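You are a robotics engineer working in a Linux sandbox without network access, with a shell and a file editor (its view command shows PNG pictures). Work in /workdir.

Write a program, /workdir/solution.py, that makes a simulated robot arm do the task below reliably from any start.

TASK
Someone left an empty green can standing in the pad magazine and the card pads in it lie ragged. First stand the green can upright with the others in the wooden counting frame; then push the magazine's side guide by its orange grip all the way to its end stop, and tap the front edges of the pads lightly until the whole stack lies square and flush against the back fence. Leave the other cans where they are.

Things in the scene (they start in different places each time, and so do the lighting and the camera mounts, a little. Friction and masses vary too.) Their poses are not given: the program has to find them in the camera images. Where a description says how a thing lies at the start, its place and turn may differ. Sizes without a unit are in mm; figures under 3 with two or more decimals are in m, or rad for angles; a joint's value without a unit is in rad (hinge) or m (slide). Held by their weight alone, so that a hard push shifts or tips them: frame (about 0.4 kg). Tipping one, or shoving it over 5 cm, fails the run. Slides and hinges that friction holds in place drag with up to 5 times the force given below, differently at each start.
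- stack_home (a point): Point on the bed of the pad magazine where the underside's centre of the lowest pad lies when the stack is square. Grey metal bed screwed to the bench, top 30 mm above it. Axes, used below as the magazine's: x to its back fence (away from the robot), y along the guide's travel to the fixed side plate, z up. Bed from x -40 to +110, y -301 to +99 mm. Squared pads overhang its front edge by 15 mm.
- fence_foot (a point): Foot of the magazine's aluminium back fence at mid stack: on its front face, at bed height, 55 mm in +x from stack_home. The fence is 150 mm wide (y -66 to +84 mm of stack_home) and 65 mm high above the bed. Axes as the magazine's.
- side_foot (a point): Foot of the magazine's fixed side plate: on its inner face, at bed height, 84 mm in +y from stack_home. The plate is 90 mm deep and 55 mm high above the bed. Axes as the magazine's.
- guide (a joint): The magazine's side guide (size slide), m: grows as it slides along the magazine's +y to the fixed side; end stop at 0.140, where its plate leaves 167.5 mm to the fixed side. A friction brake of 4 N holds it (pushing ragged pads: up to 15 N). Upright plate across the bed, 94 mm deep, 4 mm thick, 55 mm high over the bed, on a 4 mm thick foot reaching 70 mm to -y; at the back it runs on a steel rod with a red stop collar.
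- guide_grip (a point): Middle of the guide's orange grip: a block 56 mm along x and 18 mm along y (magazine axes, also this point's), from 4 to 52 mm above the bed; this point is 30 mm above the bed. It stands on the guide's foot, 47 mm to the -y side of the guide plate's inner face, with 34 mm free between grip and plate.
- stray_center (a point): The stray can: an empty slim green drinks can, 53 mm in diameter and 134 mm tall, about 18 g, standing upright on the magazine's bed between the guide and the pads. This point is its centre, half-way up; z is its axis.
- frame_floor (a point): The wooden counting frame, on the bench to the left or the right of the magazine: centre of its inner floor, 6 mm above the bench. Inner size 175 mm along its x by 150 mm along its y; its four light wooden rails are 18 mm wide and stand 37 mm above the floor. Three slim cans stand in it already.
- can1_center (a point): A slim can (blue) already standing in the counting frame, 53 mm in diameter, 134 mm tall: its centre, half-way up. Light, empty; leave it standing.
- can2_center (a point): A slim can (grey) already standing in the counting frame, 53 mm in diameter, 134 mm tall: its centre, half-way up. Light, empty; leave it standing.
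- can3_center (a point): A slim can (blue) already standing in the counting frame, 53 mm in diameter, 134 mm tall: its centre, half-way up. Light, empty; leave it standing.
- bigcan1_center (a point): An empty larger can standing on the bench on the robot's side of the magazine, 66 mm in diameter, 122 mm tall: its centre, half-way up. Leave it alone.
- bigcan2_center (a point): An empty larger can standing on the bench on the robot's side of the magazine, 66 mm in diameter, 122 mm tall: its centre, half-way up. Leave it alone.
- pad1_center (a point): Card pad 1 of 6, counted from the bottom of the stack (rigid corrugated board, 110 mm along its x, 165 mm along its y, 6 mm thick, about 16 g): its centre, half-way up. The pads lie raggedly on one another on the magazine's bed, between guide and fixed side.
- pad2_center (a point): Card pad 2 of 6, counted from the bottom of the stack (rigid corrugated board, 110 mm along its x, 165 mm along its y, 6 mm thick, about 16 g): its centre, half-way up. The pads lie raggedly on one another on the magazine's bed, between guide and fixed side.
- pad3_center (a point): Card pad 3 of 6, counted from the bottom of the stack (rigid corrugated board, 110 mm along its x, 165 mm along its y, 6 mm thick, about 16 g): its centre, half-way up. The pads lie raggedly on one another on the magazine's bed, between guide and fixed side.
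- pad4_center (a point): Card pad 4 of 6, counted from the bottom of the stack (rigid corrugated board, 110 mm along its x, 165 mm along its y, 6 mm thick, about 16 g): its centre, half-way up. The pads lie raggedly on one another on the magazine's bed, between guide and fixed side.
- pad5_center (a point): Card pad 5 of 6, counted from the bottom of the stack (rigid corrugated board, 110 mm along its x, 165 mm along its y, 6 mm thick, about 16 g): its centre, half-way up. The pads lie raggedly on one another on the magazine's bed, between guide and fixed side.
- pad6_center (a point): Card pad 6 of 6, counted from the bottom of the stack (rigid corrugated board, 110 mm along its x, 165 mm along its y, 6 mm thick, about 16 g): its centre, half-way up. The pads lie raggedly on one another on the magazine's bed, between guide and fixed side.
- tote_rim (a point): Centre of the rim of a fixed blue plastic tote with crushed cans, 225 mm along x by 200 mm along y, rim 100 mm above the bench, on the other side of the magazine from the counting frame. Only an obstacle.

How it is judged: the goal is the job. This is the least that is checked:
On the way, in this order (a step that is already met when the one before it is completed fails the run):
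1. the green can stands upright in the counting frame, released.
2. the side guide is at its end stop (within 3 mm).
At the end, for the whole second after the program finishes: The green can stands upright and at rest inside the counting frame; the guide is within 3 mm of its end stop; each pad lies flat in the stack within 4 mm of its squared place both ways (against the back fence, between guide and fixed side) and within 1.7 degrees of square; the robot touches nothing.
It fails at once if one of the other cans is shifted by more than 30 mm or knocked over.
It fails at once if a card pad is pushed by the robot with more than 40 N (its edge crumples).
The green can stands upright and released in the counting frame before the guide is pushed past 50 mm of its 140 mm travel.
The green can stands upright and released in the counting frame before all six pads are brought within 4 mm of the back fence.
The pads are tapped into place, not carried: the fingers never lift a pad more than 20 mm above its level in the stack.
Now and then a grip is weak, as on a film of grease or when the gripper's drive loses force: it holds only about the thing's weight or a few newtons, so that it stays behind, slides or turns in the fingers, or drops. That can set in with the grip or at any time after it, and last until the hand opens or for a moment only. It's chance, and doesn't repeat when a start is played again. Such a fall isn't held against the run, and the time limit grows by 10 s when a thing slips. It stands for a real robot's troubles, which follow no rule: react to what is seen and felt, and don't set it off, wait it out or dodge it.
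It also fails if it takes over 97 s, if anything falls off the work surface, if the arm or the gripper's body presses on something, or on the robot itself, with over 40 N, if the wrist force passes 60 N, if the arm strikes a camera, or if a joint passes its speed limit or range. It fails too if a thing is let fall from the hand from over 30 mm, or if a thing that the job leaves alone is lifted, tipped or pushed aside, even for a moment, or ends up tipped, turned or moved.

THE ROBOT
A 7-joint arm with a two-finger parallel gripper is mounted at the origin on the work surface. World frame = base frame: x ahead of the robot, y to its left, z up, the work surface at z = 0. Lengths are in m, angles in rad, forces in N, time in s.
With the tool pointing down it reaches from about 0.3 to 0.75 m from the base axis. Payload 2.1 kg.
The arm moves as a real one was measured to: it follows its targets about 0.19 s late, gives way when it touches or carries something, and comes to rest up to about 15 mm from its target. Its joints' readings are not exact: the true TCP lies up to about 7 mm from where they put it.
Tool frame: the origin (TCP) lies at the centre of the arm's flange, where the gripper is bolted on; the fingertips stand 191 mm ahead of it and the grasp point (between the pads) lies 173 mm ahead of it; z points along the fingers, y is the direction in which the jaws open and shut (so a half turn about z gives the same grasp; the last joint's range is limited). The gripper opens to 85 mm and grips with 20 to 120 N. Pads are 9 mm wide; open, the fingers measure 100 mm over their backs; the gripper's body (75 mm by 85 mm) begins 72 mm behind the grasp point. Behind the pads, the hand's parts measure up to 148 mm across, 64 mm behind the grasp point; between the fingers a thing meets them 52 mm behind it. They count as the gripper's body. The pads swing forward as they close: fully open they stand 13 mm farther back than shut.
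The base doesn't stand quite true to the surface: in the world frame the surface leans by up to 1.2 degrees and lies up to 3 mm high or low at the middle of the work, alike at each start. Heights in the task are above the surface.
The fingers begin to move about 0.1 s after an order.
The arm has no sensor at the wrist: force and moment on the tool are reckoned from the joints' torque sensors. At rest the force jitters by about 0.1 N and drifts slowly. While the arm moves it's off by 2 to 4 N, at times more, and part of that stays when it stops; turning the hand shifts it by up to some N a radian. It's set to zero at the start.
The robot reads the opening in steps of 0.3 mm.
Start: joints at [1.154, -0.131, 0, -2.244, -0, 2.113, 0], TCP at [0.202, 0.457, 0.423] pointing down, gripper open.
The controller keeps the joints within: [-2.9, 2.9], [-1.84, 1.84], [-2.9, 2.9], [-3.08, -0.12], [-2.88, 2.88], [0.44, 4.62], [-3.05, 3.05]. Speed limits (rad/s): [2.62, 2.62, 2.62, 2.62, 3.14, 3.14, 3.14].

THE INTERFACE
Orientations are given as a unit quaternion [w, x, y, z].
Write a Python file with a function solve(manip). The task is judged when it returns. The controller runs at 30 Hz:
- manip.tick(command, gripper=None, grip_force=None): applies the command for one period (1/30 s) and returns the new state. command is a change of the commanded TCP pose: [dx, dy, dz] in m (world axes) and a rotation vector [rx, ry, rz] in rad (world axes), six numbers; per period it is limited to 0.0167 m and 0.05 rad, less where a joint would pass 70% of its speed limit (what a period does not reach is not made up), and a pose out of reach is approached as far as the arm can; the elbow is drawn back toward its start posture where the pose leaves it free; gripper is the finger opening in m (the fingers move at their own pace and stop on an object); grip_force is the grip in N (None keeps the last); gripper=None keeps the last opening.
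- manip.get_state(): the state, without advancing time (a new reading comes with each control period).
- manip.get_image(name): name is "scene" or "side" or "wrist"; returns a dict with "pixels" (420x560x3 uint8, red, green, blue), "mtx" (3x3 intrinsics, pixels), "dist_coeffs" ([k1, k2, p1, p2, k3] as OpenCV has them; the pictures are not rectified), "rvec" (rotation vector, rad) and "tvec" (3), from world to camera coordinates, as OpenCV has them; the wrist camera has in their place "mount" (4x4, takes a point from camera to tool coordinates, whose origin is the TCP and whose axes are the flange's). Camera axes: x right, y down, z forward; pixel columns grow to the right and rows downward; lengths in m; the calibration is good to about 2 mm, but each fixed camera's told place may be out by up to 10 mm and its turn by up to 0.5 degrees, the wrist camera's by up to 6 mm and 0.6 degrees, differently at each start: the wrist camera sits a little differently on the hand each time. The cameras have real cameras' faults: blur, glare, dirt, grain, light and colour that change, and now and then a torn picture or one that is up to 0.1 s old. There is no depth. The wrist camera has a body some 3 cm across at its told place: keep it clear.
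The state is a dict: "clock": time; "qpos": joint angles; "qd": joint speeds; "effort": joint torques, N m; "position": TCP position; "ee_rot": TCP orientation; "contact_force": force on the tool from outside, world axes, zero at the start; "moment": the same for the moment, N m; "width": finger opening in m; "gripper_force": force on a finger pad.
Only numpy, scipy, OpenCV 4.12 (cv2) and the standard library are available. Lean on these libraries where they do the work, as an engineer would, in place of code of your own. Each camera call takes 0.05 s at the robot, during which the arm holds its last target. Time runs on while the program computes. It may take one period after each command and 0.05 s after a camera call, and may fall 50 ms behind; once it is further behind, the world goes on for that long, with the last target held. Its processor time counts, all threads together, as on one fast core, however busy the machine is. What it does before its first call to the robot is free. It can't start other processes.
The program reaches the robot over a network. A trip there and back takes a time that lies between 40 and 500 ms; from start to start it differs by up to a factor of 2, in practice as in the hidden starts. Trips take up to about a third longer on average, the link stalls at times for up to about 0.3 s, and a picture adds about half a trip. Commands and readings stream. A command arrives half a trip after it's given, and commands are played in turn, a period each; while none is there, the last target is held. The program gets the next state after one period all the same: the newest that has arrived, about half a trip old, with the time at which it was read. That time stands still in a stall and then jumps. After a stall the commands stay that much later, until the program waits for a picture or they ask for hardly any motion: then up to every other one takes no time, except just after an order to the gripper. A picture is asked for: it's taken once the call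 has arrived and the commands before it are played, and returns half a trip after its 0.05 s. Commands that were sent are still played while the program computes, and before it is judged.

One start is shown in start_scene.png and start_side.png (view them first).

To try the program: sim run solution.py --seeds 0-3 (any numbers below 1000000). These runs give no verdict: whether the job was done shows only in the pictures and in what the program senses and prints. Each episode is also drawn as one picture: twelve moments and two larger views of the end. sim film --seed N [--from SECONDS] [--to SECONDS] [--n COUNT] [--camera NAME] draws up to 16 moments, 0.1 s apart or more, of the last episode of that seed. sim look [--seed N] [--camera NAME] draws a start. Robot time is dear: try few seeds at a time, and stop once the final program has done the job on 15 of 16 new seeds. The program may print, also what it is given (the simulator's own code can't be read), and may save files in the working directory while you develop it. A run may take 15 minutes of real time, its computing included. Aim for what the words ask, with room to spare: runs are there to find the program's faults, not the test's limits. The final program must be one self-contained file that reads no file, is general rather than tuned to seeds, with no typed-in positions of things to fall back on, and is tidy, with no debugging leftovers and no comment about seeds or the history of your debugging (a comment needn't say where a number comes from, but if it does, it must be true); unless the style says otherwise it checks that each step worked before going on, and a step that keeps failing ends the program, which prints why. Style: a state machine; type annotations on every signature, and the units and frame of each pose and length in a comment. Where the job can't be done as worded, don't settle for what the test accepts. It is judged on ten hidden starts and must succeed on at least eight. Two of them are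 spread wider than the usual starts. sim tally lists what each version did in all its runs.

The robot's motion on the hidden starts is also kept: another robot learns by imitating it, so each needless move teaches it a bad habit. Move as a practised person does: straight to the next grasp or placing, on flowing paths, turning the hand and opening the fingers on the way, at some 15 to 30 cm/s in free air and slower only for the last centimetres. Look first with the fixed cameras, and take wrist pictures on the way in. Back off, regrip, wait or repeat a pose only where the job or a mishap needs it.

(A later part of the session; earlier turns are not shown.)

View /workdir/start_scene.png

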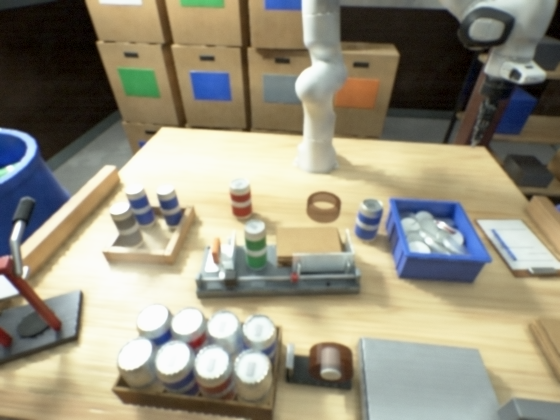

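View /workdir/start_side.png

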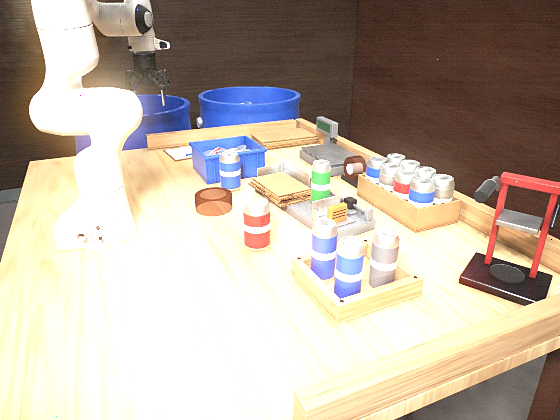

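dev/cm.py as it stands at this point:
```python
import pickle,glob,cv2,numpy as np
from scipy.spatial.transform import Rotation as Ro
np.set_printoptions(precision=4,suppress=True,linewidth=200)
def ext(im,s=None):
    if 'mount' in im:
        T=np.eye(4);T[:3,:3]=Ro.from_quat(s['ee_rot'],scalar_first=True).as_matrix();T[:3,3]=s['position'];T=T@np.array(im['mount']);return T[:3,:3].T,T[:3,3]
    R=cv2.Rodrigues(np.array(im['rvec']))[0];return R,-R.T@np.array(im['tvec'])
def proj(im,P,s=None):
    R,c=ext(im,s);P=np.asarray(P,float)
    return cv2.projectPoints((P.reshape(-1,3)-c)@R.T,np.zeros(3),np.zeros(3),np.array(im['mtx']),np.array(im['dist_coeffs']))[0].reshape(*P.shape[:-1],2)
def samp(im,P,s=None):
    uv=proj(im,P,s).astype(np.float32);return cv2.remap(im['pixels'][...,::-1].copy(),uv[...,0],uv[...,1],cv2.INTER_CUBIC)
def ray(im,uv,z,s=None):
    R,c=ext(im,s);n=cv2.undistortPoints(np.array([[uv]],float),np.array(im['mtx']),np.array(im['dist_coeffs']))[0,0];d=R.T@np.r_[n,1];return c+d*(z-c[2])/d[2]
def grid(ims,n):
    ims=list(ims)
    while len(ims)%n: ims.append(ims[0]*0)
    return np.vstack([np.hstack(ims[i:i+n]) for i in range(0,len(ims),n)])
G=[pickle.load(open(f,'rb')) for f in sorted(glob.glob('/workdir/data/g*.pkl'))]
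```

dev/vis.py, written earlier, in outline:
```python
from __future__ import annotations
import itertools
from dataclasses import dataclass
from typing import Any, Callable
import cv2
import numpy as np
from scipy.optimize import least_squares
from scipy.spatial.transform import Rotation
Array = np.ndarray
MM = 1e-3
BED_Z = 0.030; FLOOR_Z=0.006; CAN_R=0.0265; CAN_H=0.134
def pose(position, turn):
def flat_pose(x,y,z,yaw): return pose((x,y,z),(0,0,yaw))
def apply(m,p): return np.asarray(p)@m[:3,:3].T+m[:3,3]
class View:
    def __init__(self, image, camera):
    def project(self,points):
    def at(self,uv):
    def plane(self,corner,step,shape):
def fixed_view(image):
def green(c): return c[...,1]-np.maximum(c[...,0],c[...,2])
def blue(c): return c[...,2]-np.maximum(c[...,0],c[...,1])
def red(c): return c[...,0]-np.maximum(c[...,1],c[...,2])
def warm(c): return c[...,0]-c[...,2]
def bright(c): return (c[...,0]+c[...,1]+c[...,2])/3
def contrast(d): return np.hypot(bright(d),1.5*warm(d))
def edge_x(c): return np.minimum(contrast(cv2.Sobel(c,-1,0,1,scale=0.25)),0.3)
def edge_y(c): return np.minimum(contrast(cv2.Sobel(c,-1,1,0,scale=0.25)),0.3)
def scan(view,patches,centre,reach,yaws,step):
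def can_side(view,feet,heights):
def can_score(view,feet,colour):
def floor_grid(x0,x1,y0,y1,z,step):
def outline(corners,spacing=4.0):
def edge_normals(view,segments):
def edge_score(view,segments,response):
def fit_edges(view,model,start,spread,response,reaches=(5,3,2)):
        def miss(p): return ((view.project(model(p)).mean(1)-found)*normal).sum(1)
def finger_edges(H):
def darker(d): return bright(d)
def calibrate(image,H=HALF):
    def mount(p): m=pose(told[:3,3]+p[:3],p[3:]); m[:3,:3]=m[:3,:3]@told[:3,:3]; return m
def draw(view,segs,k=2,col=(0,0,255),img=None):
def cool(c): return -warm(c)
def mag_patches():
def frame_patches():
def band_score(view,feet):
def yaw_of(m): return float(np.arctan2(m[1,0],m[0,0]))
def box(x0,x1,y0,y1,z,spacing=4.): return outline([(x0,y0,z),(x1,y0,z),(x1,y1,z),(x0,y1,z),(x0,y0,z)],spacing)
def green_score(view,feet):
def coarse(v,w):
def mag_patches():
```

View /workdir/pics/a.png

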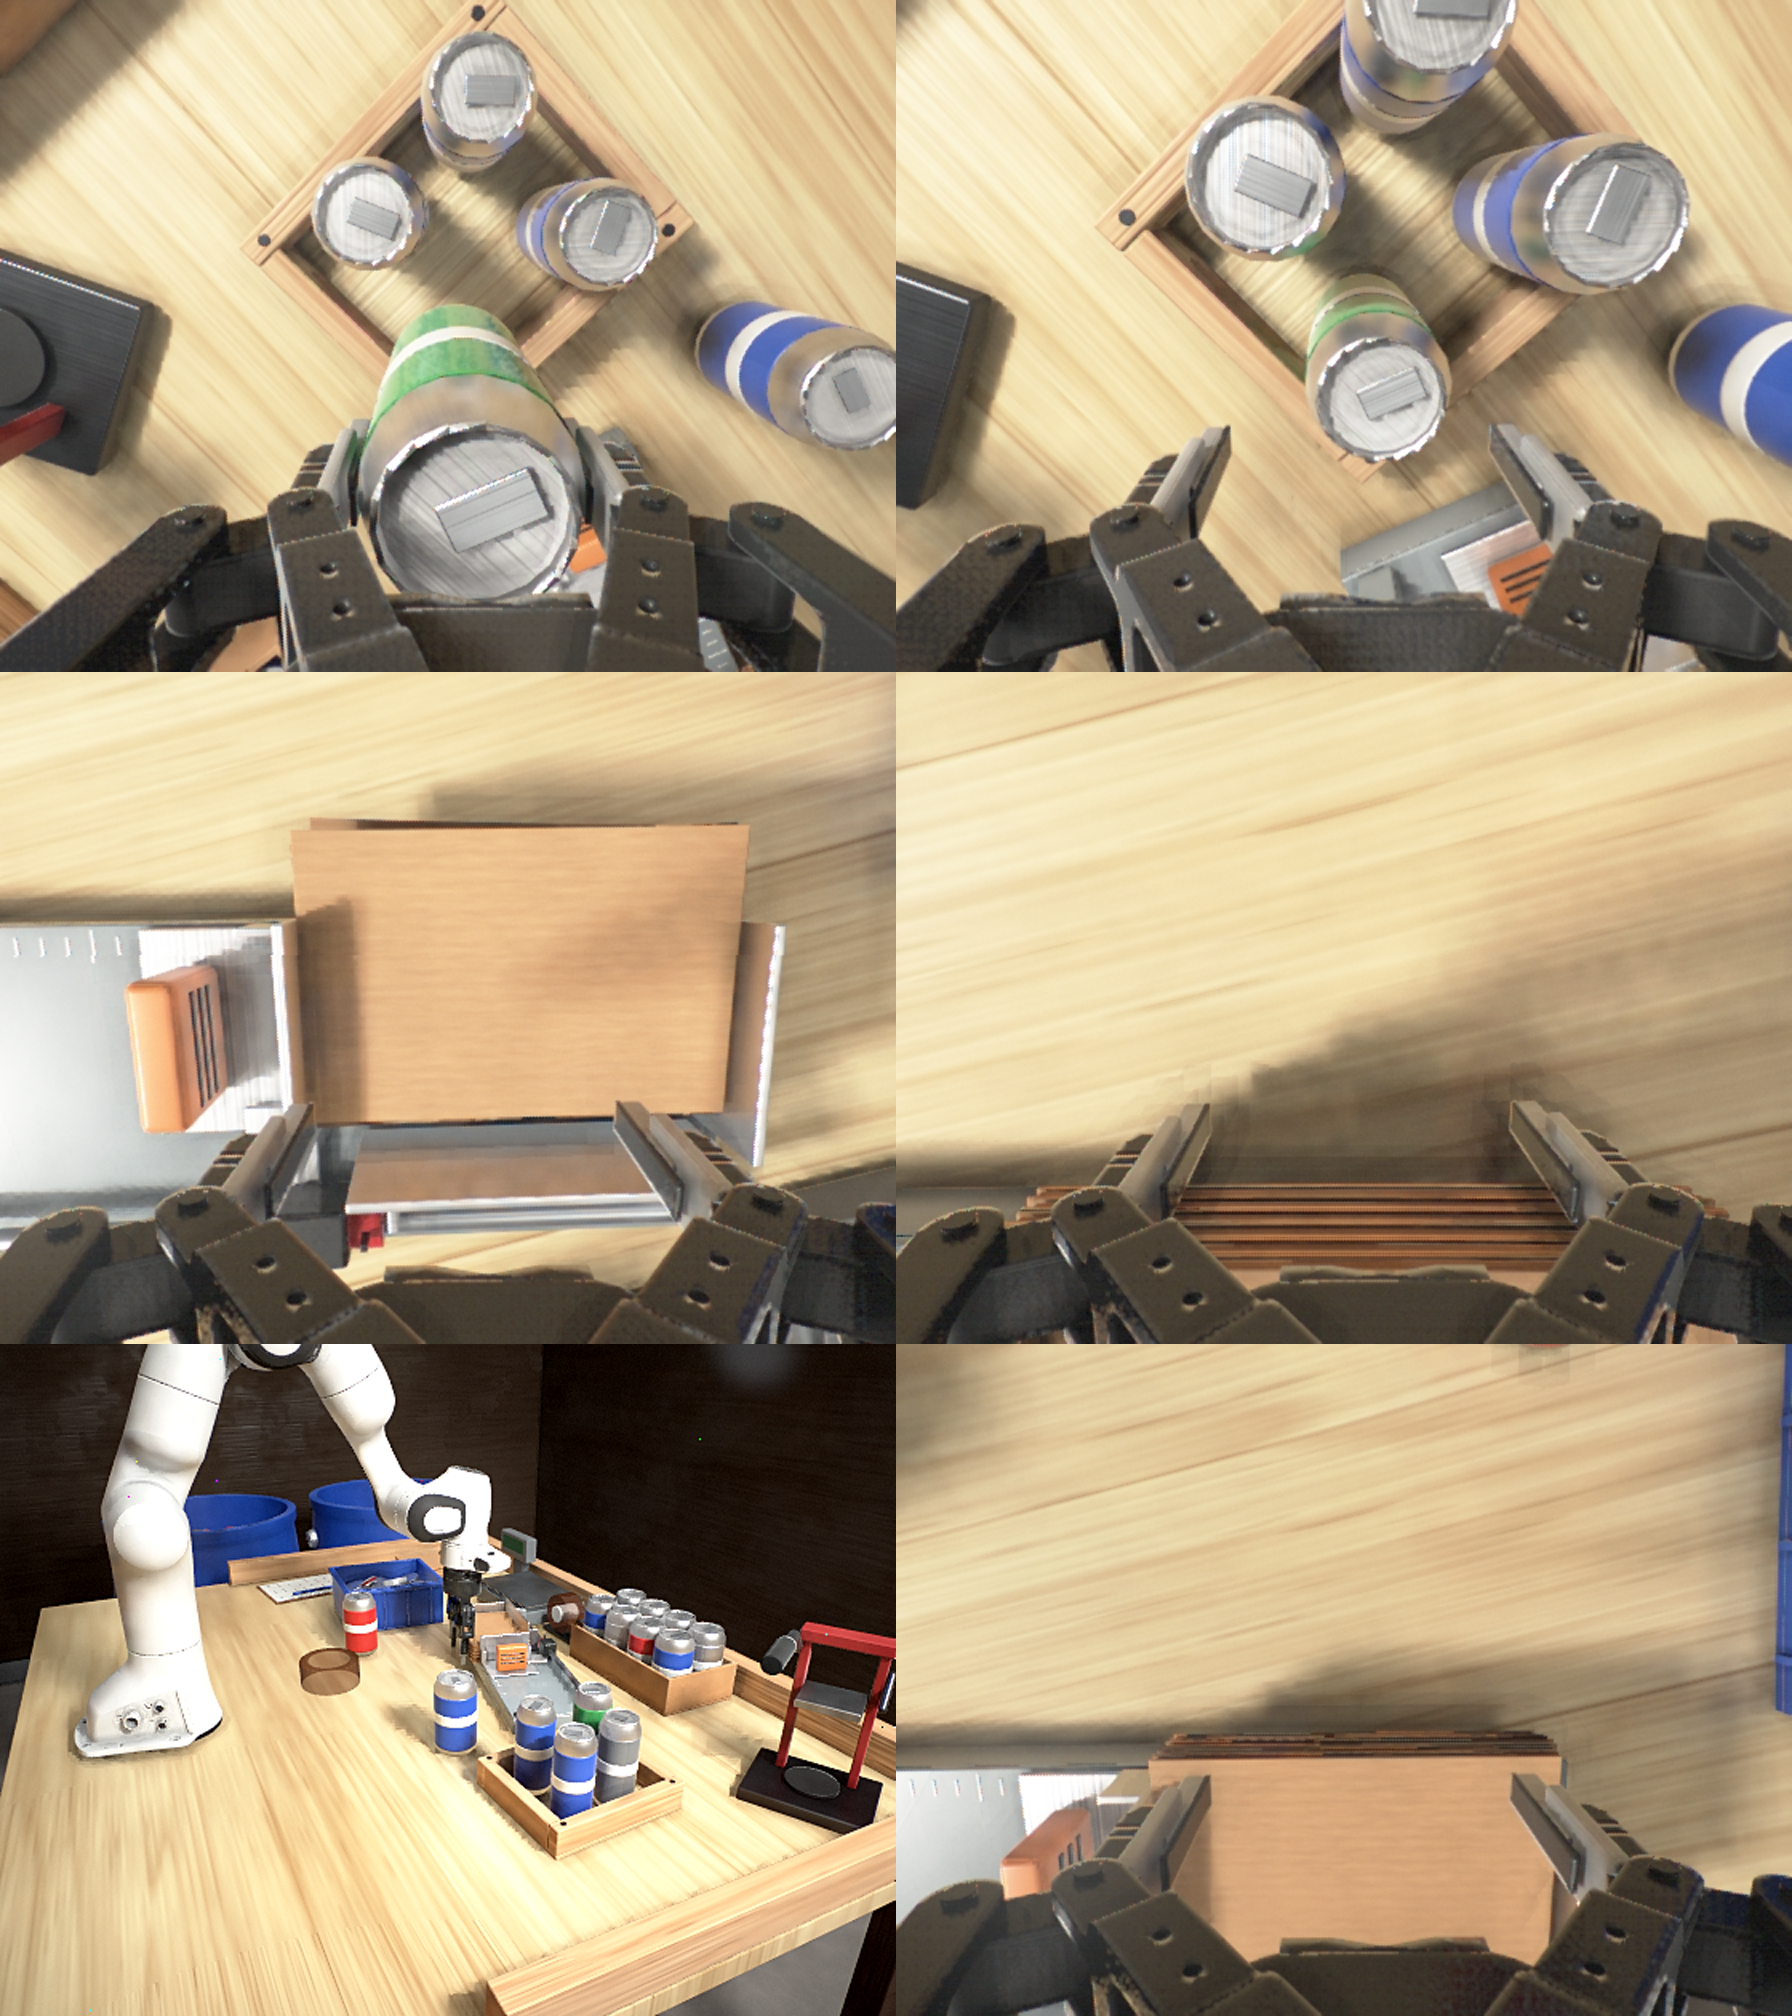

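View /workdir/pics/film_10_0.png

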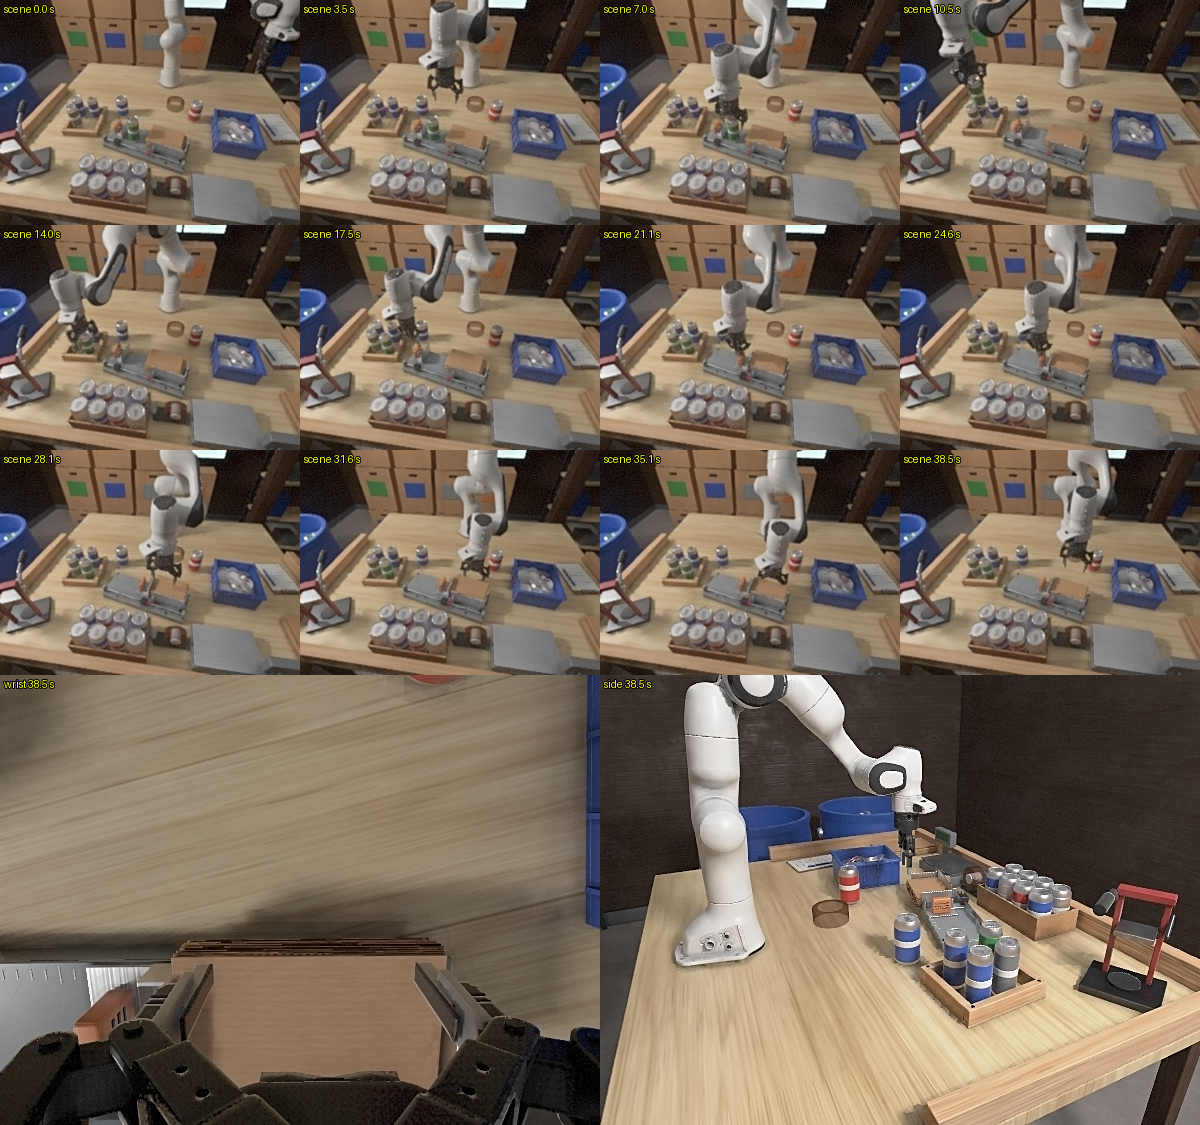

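```bash
cd /workdir; cat > dev/ident.py <<'E'
from cm import *
from scipy.optimize import least_squares
DH=[(0,.333,0),(0,0,-1),(0,.316,1),(.0825,0,1),(-.0825,.384,-1),(0,0,1),(.088,.107,1)]
def fk(q):
    T=np.eye(4);Z=[];O=[]
    for (a,d,al),t in zip(DH,q):
        A=np.eye(4);A[:3,:3]=Ro.from_euler('XZ',[al*np.pi/2,t]).as_matrix();A[:3,3]=[a,0,0]+A[:3,2]*d;T=T@A;Z.append(T[:3,2]);O.append(T[:3,3])
    Z=np.array(Z);O=np.array(O);return T,np.vstack([np.cross(Z,T[:3,3]-O).T,Z.T])
rows=[]
log,_=pickle.load(open('data/e0.pkl','rb'));A=[(s,p,Ro.from_quat(q),True) for s,p,q in log]
log,_=pickle.load(open('data/d15385.pkl','rb'));B=[]
for tag,s,tip,p,q,trim in log:
    R=Ro.from_rotvec(trim[3:])*Ro.from_quat(q);B.append((s,p+trim[:3]-R.apply([0,0,.178]),R,not(tag in('push','release','end') or (tag=='off' and s['clock']<27.5) or (tag=='tap' and s['clock']>32.7) or (tag=='place' and s['clock']>13.3))))
print(fk(A[0][0]['qpos'])[0],A[0][0]['position'],Ro.from_quat(A[0][0]['ee_rot'],scalar_first=True).as_matrix())
def data(d):
    J=[];E=[];V=[]
    for L in (A,B):
        for i in range(6,len(L)):
            s=L[i][0]
            if not L[i][3] or abs(s['clock']-L[i-6][0]['clock']-.2)>.025: continue
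            J.append(fk(s['qpos'])[1]);V.append(s['qd']);E.append(np.r_[L[i-d][1]-s['position'],(L[i-d][2]*Ro.from_quat(s['ee_rot'],scalar_first=True).inv()).as_rotvec()])
    return np.array(J),np.array(E),np.array(V)
W=np.array([1,1,1,.2,.2,.2])
for d in (2,3,4,5):
    J,E,V=data(d)
    X=np.concatenate([J*V[:,None],J*np.tanh(V/.02)[:,None],J],2)
    c=np.linalg.lstsq((X*W[:,None]).reshape(-1,21),(E*W).ravel(),rcond=None)[0]
    print(d,'\n',c.reshape(3,7),'\nres',((E-X@c)*W).std(0)*1000)
    X=np.einsum('nij,nj->ni',J,V);k=(X*E*W*W).sum()/(X*X*W*W).sum();print(' pure lag',k,((E-k*X)*W).std(0)*1000)
E
python3 dev/ident.py
```

```text
[[ 0.405   0.9143  0.0006  0.2026]
 [ 0.9143 -0.405   0.0015  0.4573]
 [ 0.0016 -0.     -1.      0.4234]
 [ 0.      0.      0.      1.    ]] [0.2026 0.4573 0.4234] [[ 0.405   0.9143  0.0006]
 [ 0.9143 -0.405   0.0015]
 [ 0.0016 -0.     -1.    ]]
2 
 [[ 0.1639  0.249   0.2108  0.2376  0.1641  0.3078  0.2206]
 [ 0.0073  0.0055  0.0035  0.0073  0.0225  0.0127  0.0148]
 [ 0.0058 -0.0077 -0.0087 -0.0061  0.0021 -0.008   0.0032]] 
res [5.0237 5.1582 5.3608 2.1786 2.618  2.9231]
 pure lag 0.21837470348072238 [6.666  6.3802 5.0408 3.0016 3.2489 3.7726]
3 
 [[ 0.1412  0.2225  0.1708  0.2097  0.1402  0.2756  0.1906]
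 [ 0.006   0.0051  0.0032  0.0067  0.0209  0.0115  0.014 ]
 [ 0.0041 -0.0072 -0.0064 -0.0053  0.0017 -0.008   0.0033]] 
res [4.5789 4.1702 4.6229 2.0666 2.5051 2.4057]
 pure lag 0.1873449069191363 [6.3831 5.325  4.2932 2.9115 3.1676 3.3347]
4 
 [[ 0.1168  0.1947  0.1321  0.1807  0.1143  0.2429  0.1596]
 [ 0.0049  0.0047  0.0029  0.0061  0.0195  0.0104  0.0135]
 [ 0.0025 -0.0067 -0.0044 -0.0047  0.0013 -0.008   0.0034]] 
res [4.255  3.3821 4.0467 2.0031 2.4148 2.1491]
 pure lag 0.1557763500827253 [6.198  4.4859 3.7213 2.8532 3.0995 3.1072]
5 
 [[ 0.0904  0.1656  0.0947  0.1506  0.0866  0.2098  0.1277]
 [ 0.004   0.0044  0.0027  0.0056  0.0184  0.0094  0.0132]
 [ 0.0012 -0.0063 -0.0027 -0.0042  0.001  -0.008   0.0035]] 
res [4.0481 2.8161 3.6372 1.975  2.3445 2.126 ]
 pure lag 0.12373284344995436 [6.0904 3.8735 3.3332 2.8195 3.0442 3.0513]
```

```bash
cd /workdir; cat > dev/t5.py <<'E'
from cm import *; from vis import *
log,pics=pickle.load(open('data/d15385.pkl','rb'));M=pics.pop()
m=calibrate(pics[2][2])[0]
def tool(s): return pose(s['position'],Rotation.from_quat(s['ee_rot'],scalar_first=True).as_rotvec())
v=View(pics[6][2],tool(pics[6][3])@m)
print('cam',apply(np.linalg.inv(M),v.camera[:3,3]))
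pad=box(-55,55,-82.5,82.5,0)
fixed=np.concatenate([outline([(-40,-160,30),(-40,-215,30)]),outline([(55,-60,95),(55,20,95)]),outline([(-35,84,85),(50,84,85)]),outline([(-35,88,85),(50,88,85)]),outline([(-35,-83.5,85),(35,-83.5,85)]),outline([(-35,-87.5,85),(35,-87.5,85)])])
f=lambda p:M@pose(p[:3],p[3:6])
model=lambda p:apply(f(p),np.concatenate([fixed,apply(flat_pose(p[6],p[7],.066,p[8]),pad)]))
x,q=fit_edges(v,model,[0,0,0,0,0,0,-.017,0,0],[.005,.005,.005,.02,.02,.02,.01,.01,.05],contrast,(10,6,3,2));print(x,q)
img=draw(v,model(x),3)
for B in (box(-25,31,-139.5,-121.5,82),box(55,59,-66,84,95),box(82,94,-73,-62,60)): draw(v,apply(f(x),B),3,img=img,col=(255,0,0))
M2=f(x)
v=View(pics[7][2],tool(pics[7][3])@m);print('tip',apply(np.linalg.inv(M2)@tool(pics[7][3]),(0,0,.178)))
im2=draw(v,apply(M2,np.concatenate([outline([(-55,-20,z),(-55,0,z)]) for z in range(30,67,6)])),3)
draw(v,apply(M2,np.concatenate([outline([(-61,5,z),(-61,25,z)]) for z in range(30,67,6)])),3,img=im2,col=(255,0,0))
v=View(pics[9][2],tool(pics[9][3])@m)
im3=draw(v,apply(M2,np.concatenate([fixed,box(-55,55,-82.5,82.5,66),outline([(-55,-82,30),(-55,82,30)])])),3)
cv2.imwrite('pics/a.png',np.vstack([img[200:1150],im2[800:1200],im3[650:1000]]))
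E
python3 dev/t5.py
```

View /workdir/pics/a.png

```text
cam [-0.061  -0.0368  0.286 ]
[-0.0042 -0.0036  0.0016 -0.0415 -0.0166 -0.0042 -0.0169  0.0003 -0.0054] 0.8842975206611571
tip [-0.0661  0.0043  0.0113]
```

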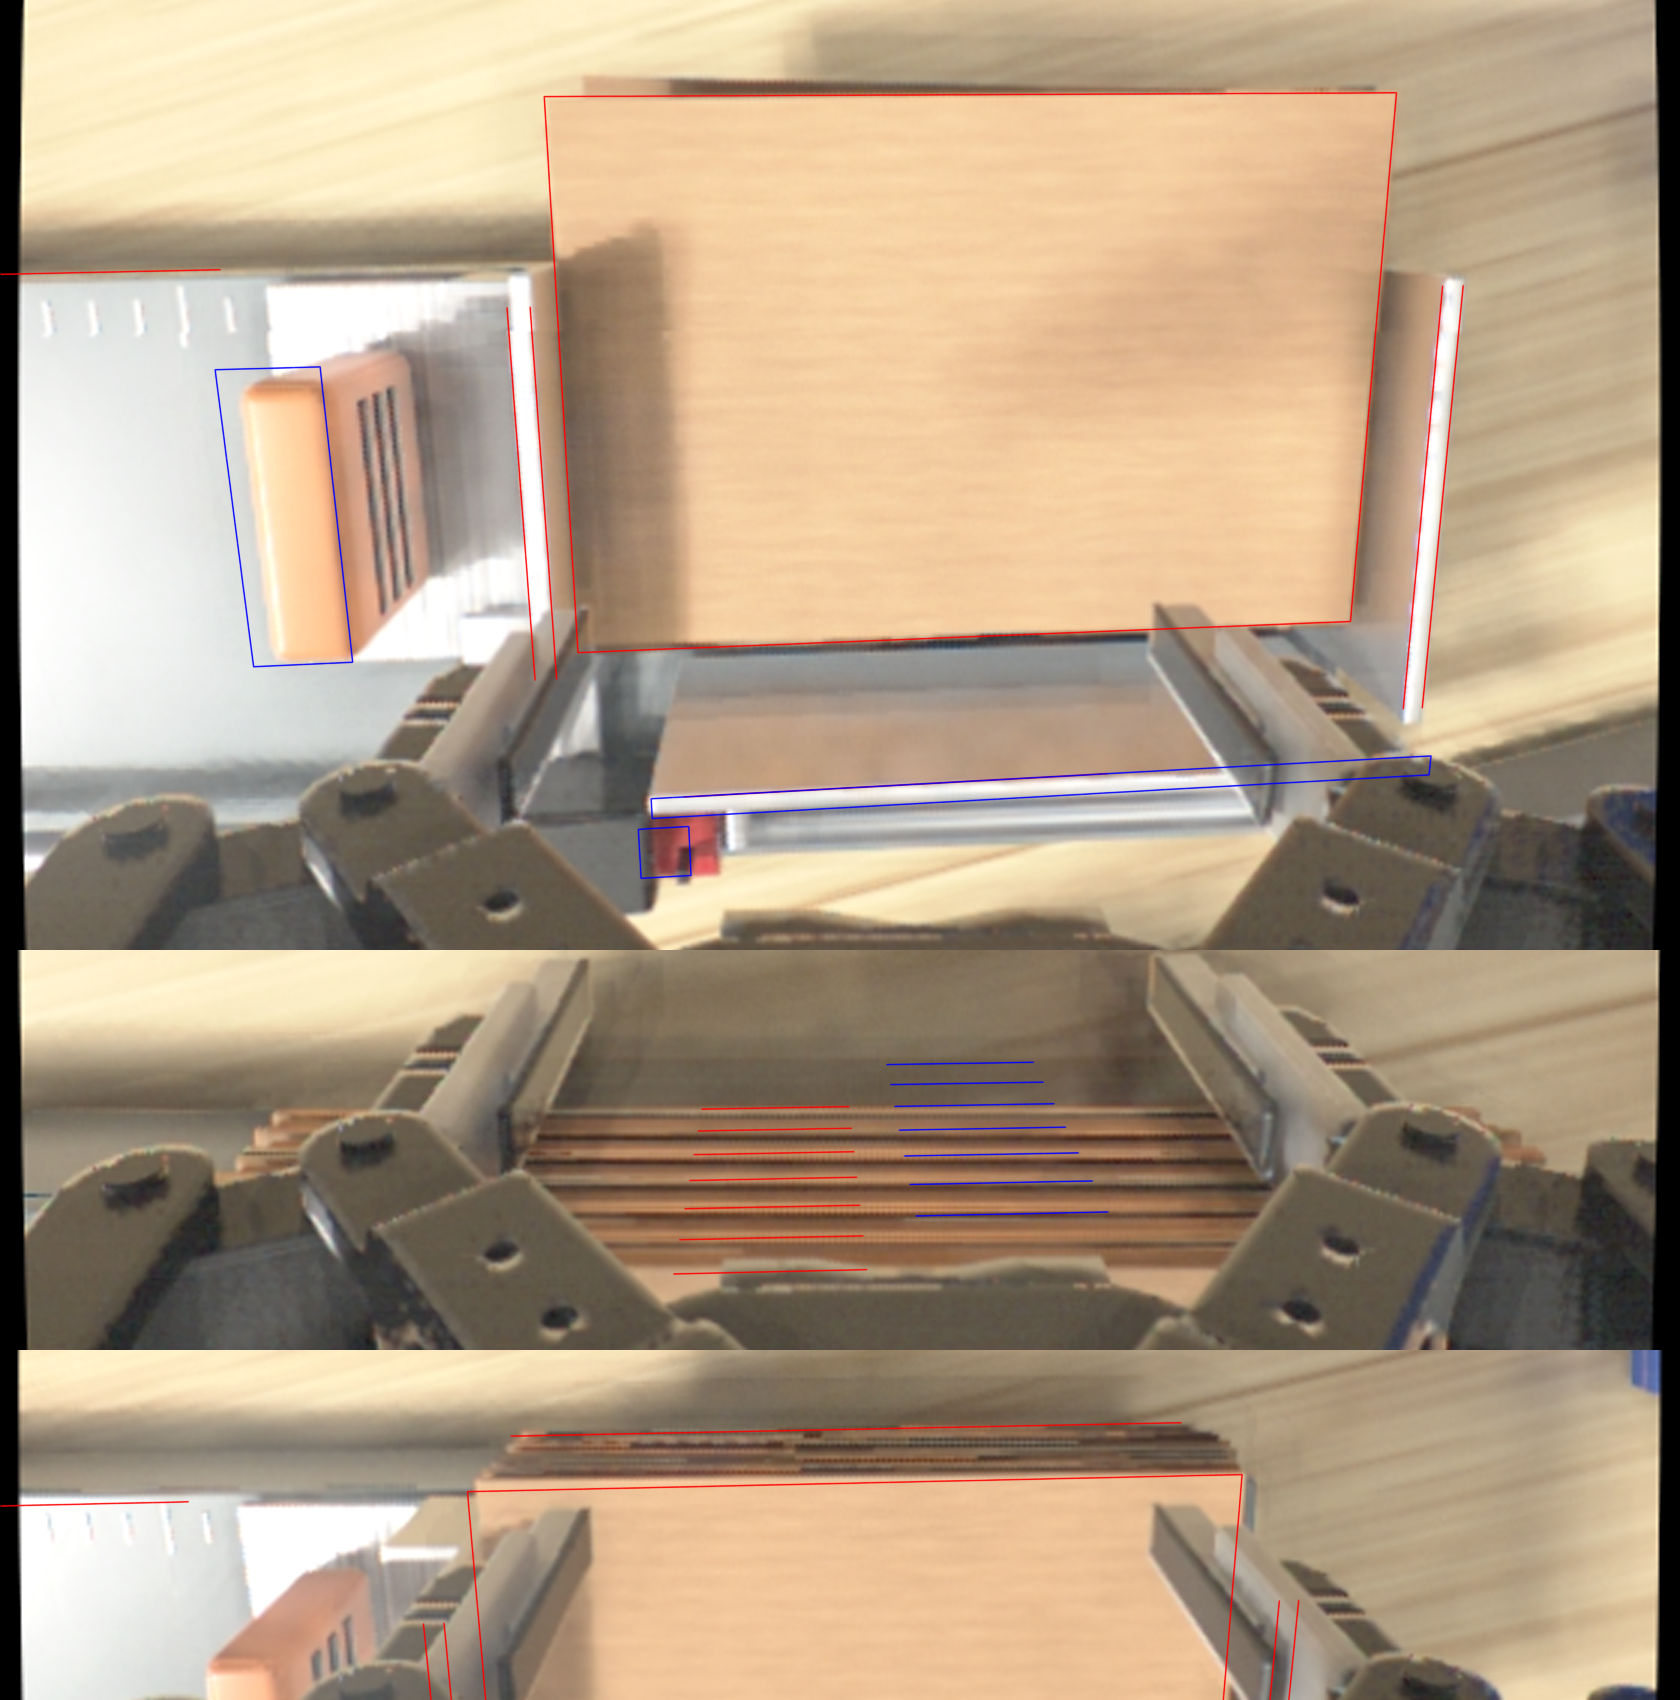

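```bash
cd /workdir; cat > dev/t6.py <<'E'
from cm import *; from vis import *
log,pics=pickle.load(open('data/d15385.pkl','rb'));M=pics.pop()
_,p0=pickle.load(open('data/e0.pkl','rb'))
m,x=calibrate(pics[2][2])[:2];print(x)
def tool(s): return pose(s['position'],Rotation.from_quat(s['ee_rot'],scalar_first=True).as_rotvec())
def show(n,T,q): print(n,T[:3,3]*1000,'normal',np.degrees(T[:2,2]),'yaw',np.degrees(yaw_of(T)),q)
V=lambda p:View(p[2],tool(p[3])@m)
Fr=flat_pose(.489,-.452,0,.06)
E=np.concatenate([box(-105.5,105.5,-93,93,43),box(-87.5,87.5,-75,75,43)])
for p in (p0[4],pics[4],pics[5]):
    v=V(p);_,F=scan(v,frame_patches(v,Fr[:3,3]),Fr[:3,3],.02,yaw_of(Fr)+np.radians(np.arange(-3,3.1,1)),.002)
    f=lambda p:F@pose(p[:3],p[3:]);x,q=fit_edges(v,lambda p:apply(f(p),E),np.zeros(6),[.01,.01,.01,.03,.03,.05],contrast,(5,3,2,2));show('frame',f(x),q)
pad=box(-55,55,-82.5,82.5,66)
for p,c in ((p0[3],(-.017,-.018)),(pics[3],(-.017,-.018)),(p0[5],(-.017,-.018)),(pics[6],(-.02,0))):
    v=V(p);_,F=scan(v,[(edge_x,1,68,s*55,s*55,-80,80) for s in(-1,1)]+[(edge_y,1,68,-50,50,s*82.5,s*82.5) for s in(-1,1)],apply(M,(*c,-.002)),.012,yaw_of(M)+np.radians(np.arange(-3,3.1,1)),.001)
    f=lambda p:F@pose(p[:3],p[3:]);x,q=fit_edges(v,lambda p:apply(f(p),pad),np.zeros(6),[.01,.01,.01,.03,.03,.05],contrast,(4,3,2,2));show('pad',f(x),q)
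for p in (p0[3],pics[3]):
    v=V(p)
    E=np.concatenate([outline([(-40,-120,30),(-40,-215,30)]),outline([(-40,-301,30),(75,-301,30)]),outline([(110,-290,30),(110,-60,30)])])
    f=lambda p:M@pose(p[:3],p[3:]);x,q=fit_edges(v,lambda p:apply(f(p),E),np.zeros(6),[.01,.01,.01,.03,.03,.05],warm,(6,3,2,2));show('bed',f(x),q)
for p in pics[3:]: print(p[0],p[3]['clock'],np.abs(p[3]['qd']).max())
E
python3 dev/t6.py
```

```text
[-0.001  -0.0002  0.0018  0.0004 -0.0037  0.0112]
frame [ 488.0401 -458.2901   -0.1708] normal [-1.1038  1.4278] yaw 2.636872698791341 0.6769662921348315
frame [ 488.7627 -451.927    -2.3285] normal [-0.7639  2.4107] yaw 3.6085188877093155 0.5895953757225434
frame [ 487.1678 -450.3269    2.4769] normal [0.1531 1.9796] yaw 3.0864521964451304 0.5577557755775577
pad [587.8342  -5.3986   0.7723] normal [-2.6817  0.539 ] yaw -13.98722801697644 0.926829268292683
pad [591.7259 -15.2903   0.6821] normal [-9.3479  2.1605] yaw -13.943367480692988 0.9375
pad [579.943   -7.7831   3.1623] normal [-0.6043  0.9984] yaw -13.620123667940293 0.8161764705882353
pad [584.0674  12.9155   4.1948] normal [-0.4592  2.4579] yaw -15.543927733949545 0.9117647058823529
bed [606.3233   9.9938  -0.8373] normal [-2.8953  0.245 ] yaw -14.699240551023989 0.9166666666666666
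bed [603.8862   6.5974  -0.245 ] normal [-5.3216 -1.0774] yaw -14.04924342407908 0.8518518518518519
hover 4.875 0.10924607775143284
carry 10.8833 0.05150464133159448
rise 15.2 0.07190938786137081
off 28.7 0.006802431571058066
tap 34.125 0.004187854773145914
tap 34.3 0.0005218964811440712
end 37.0333 0.034347035294659954
end 37.1917 0.0059026011453524015
```

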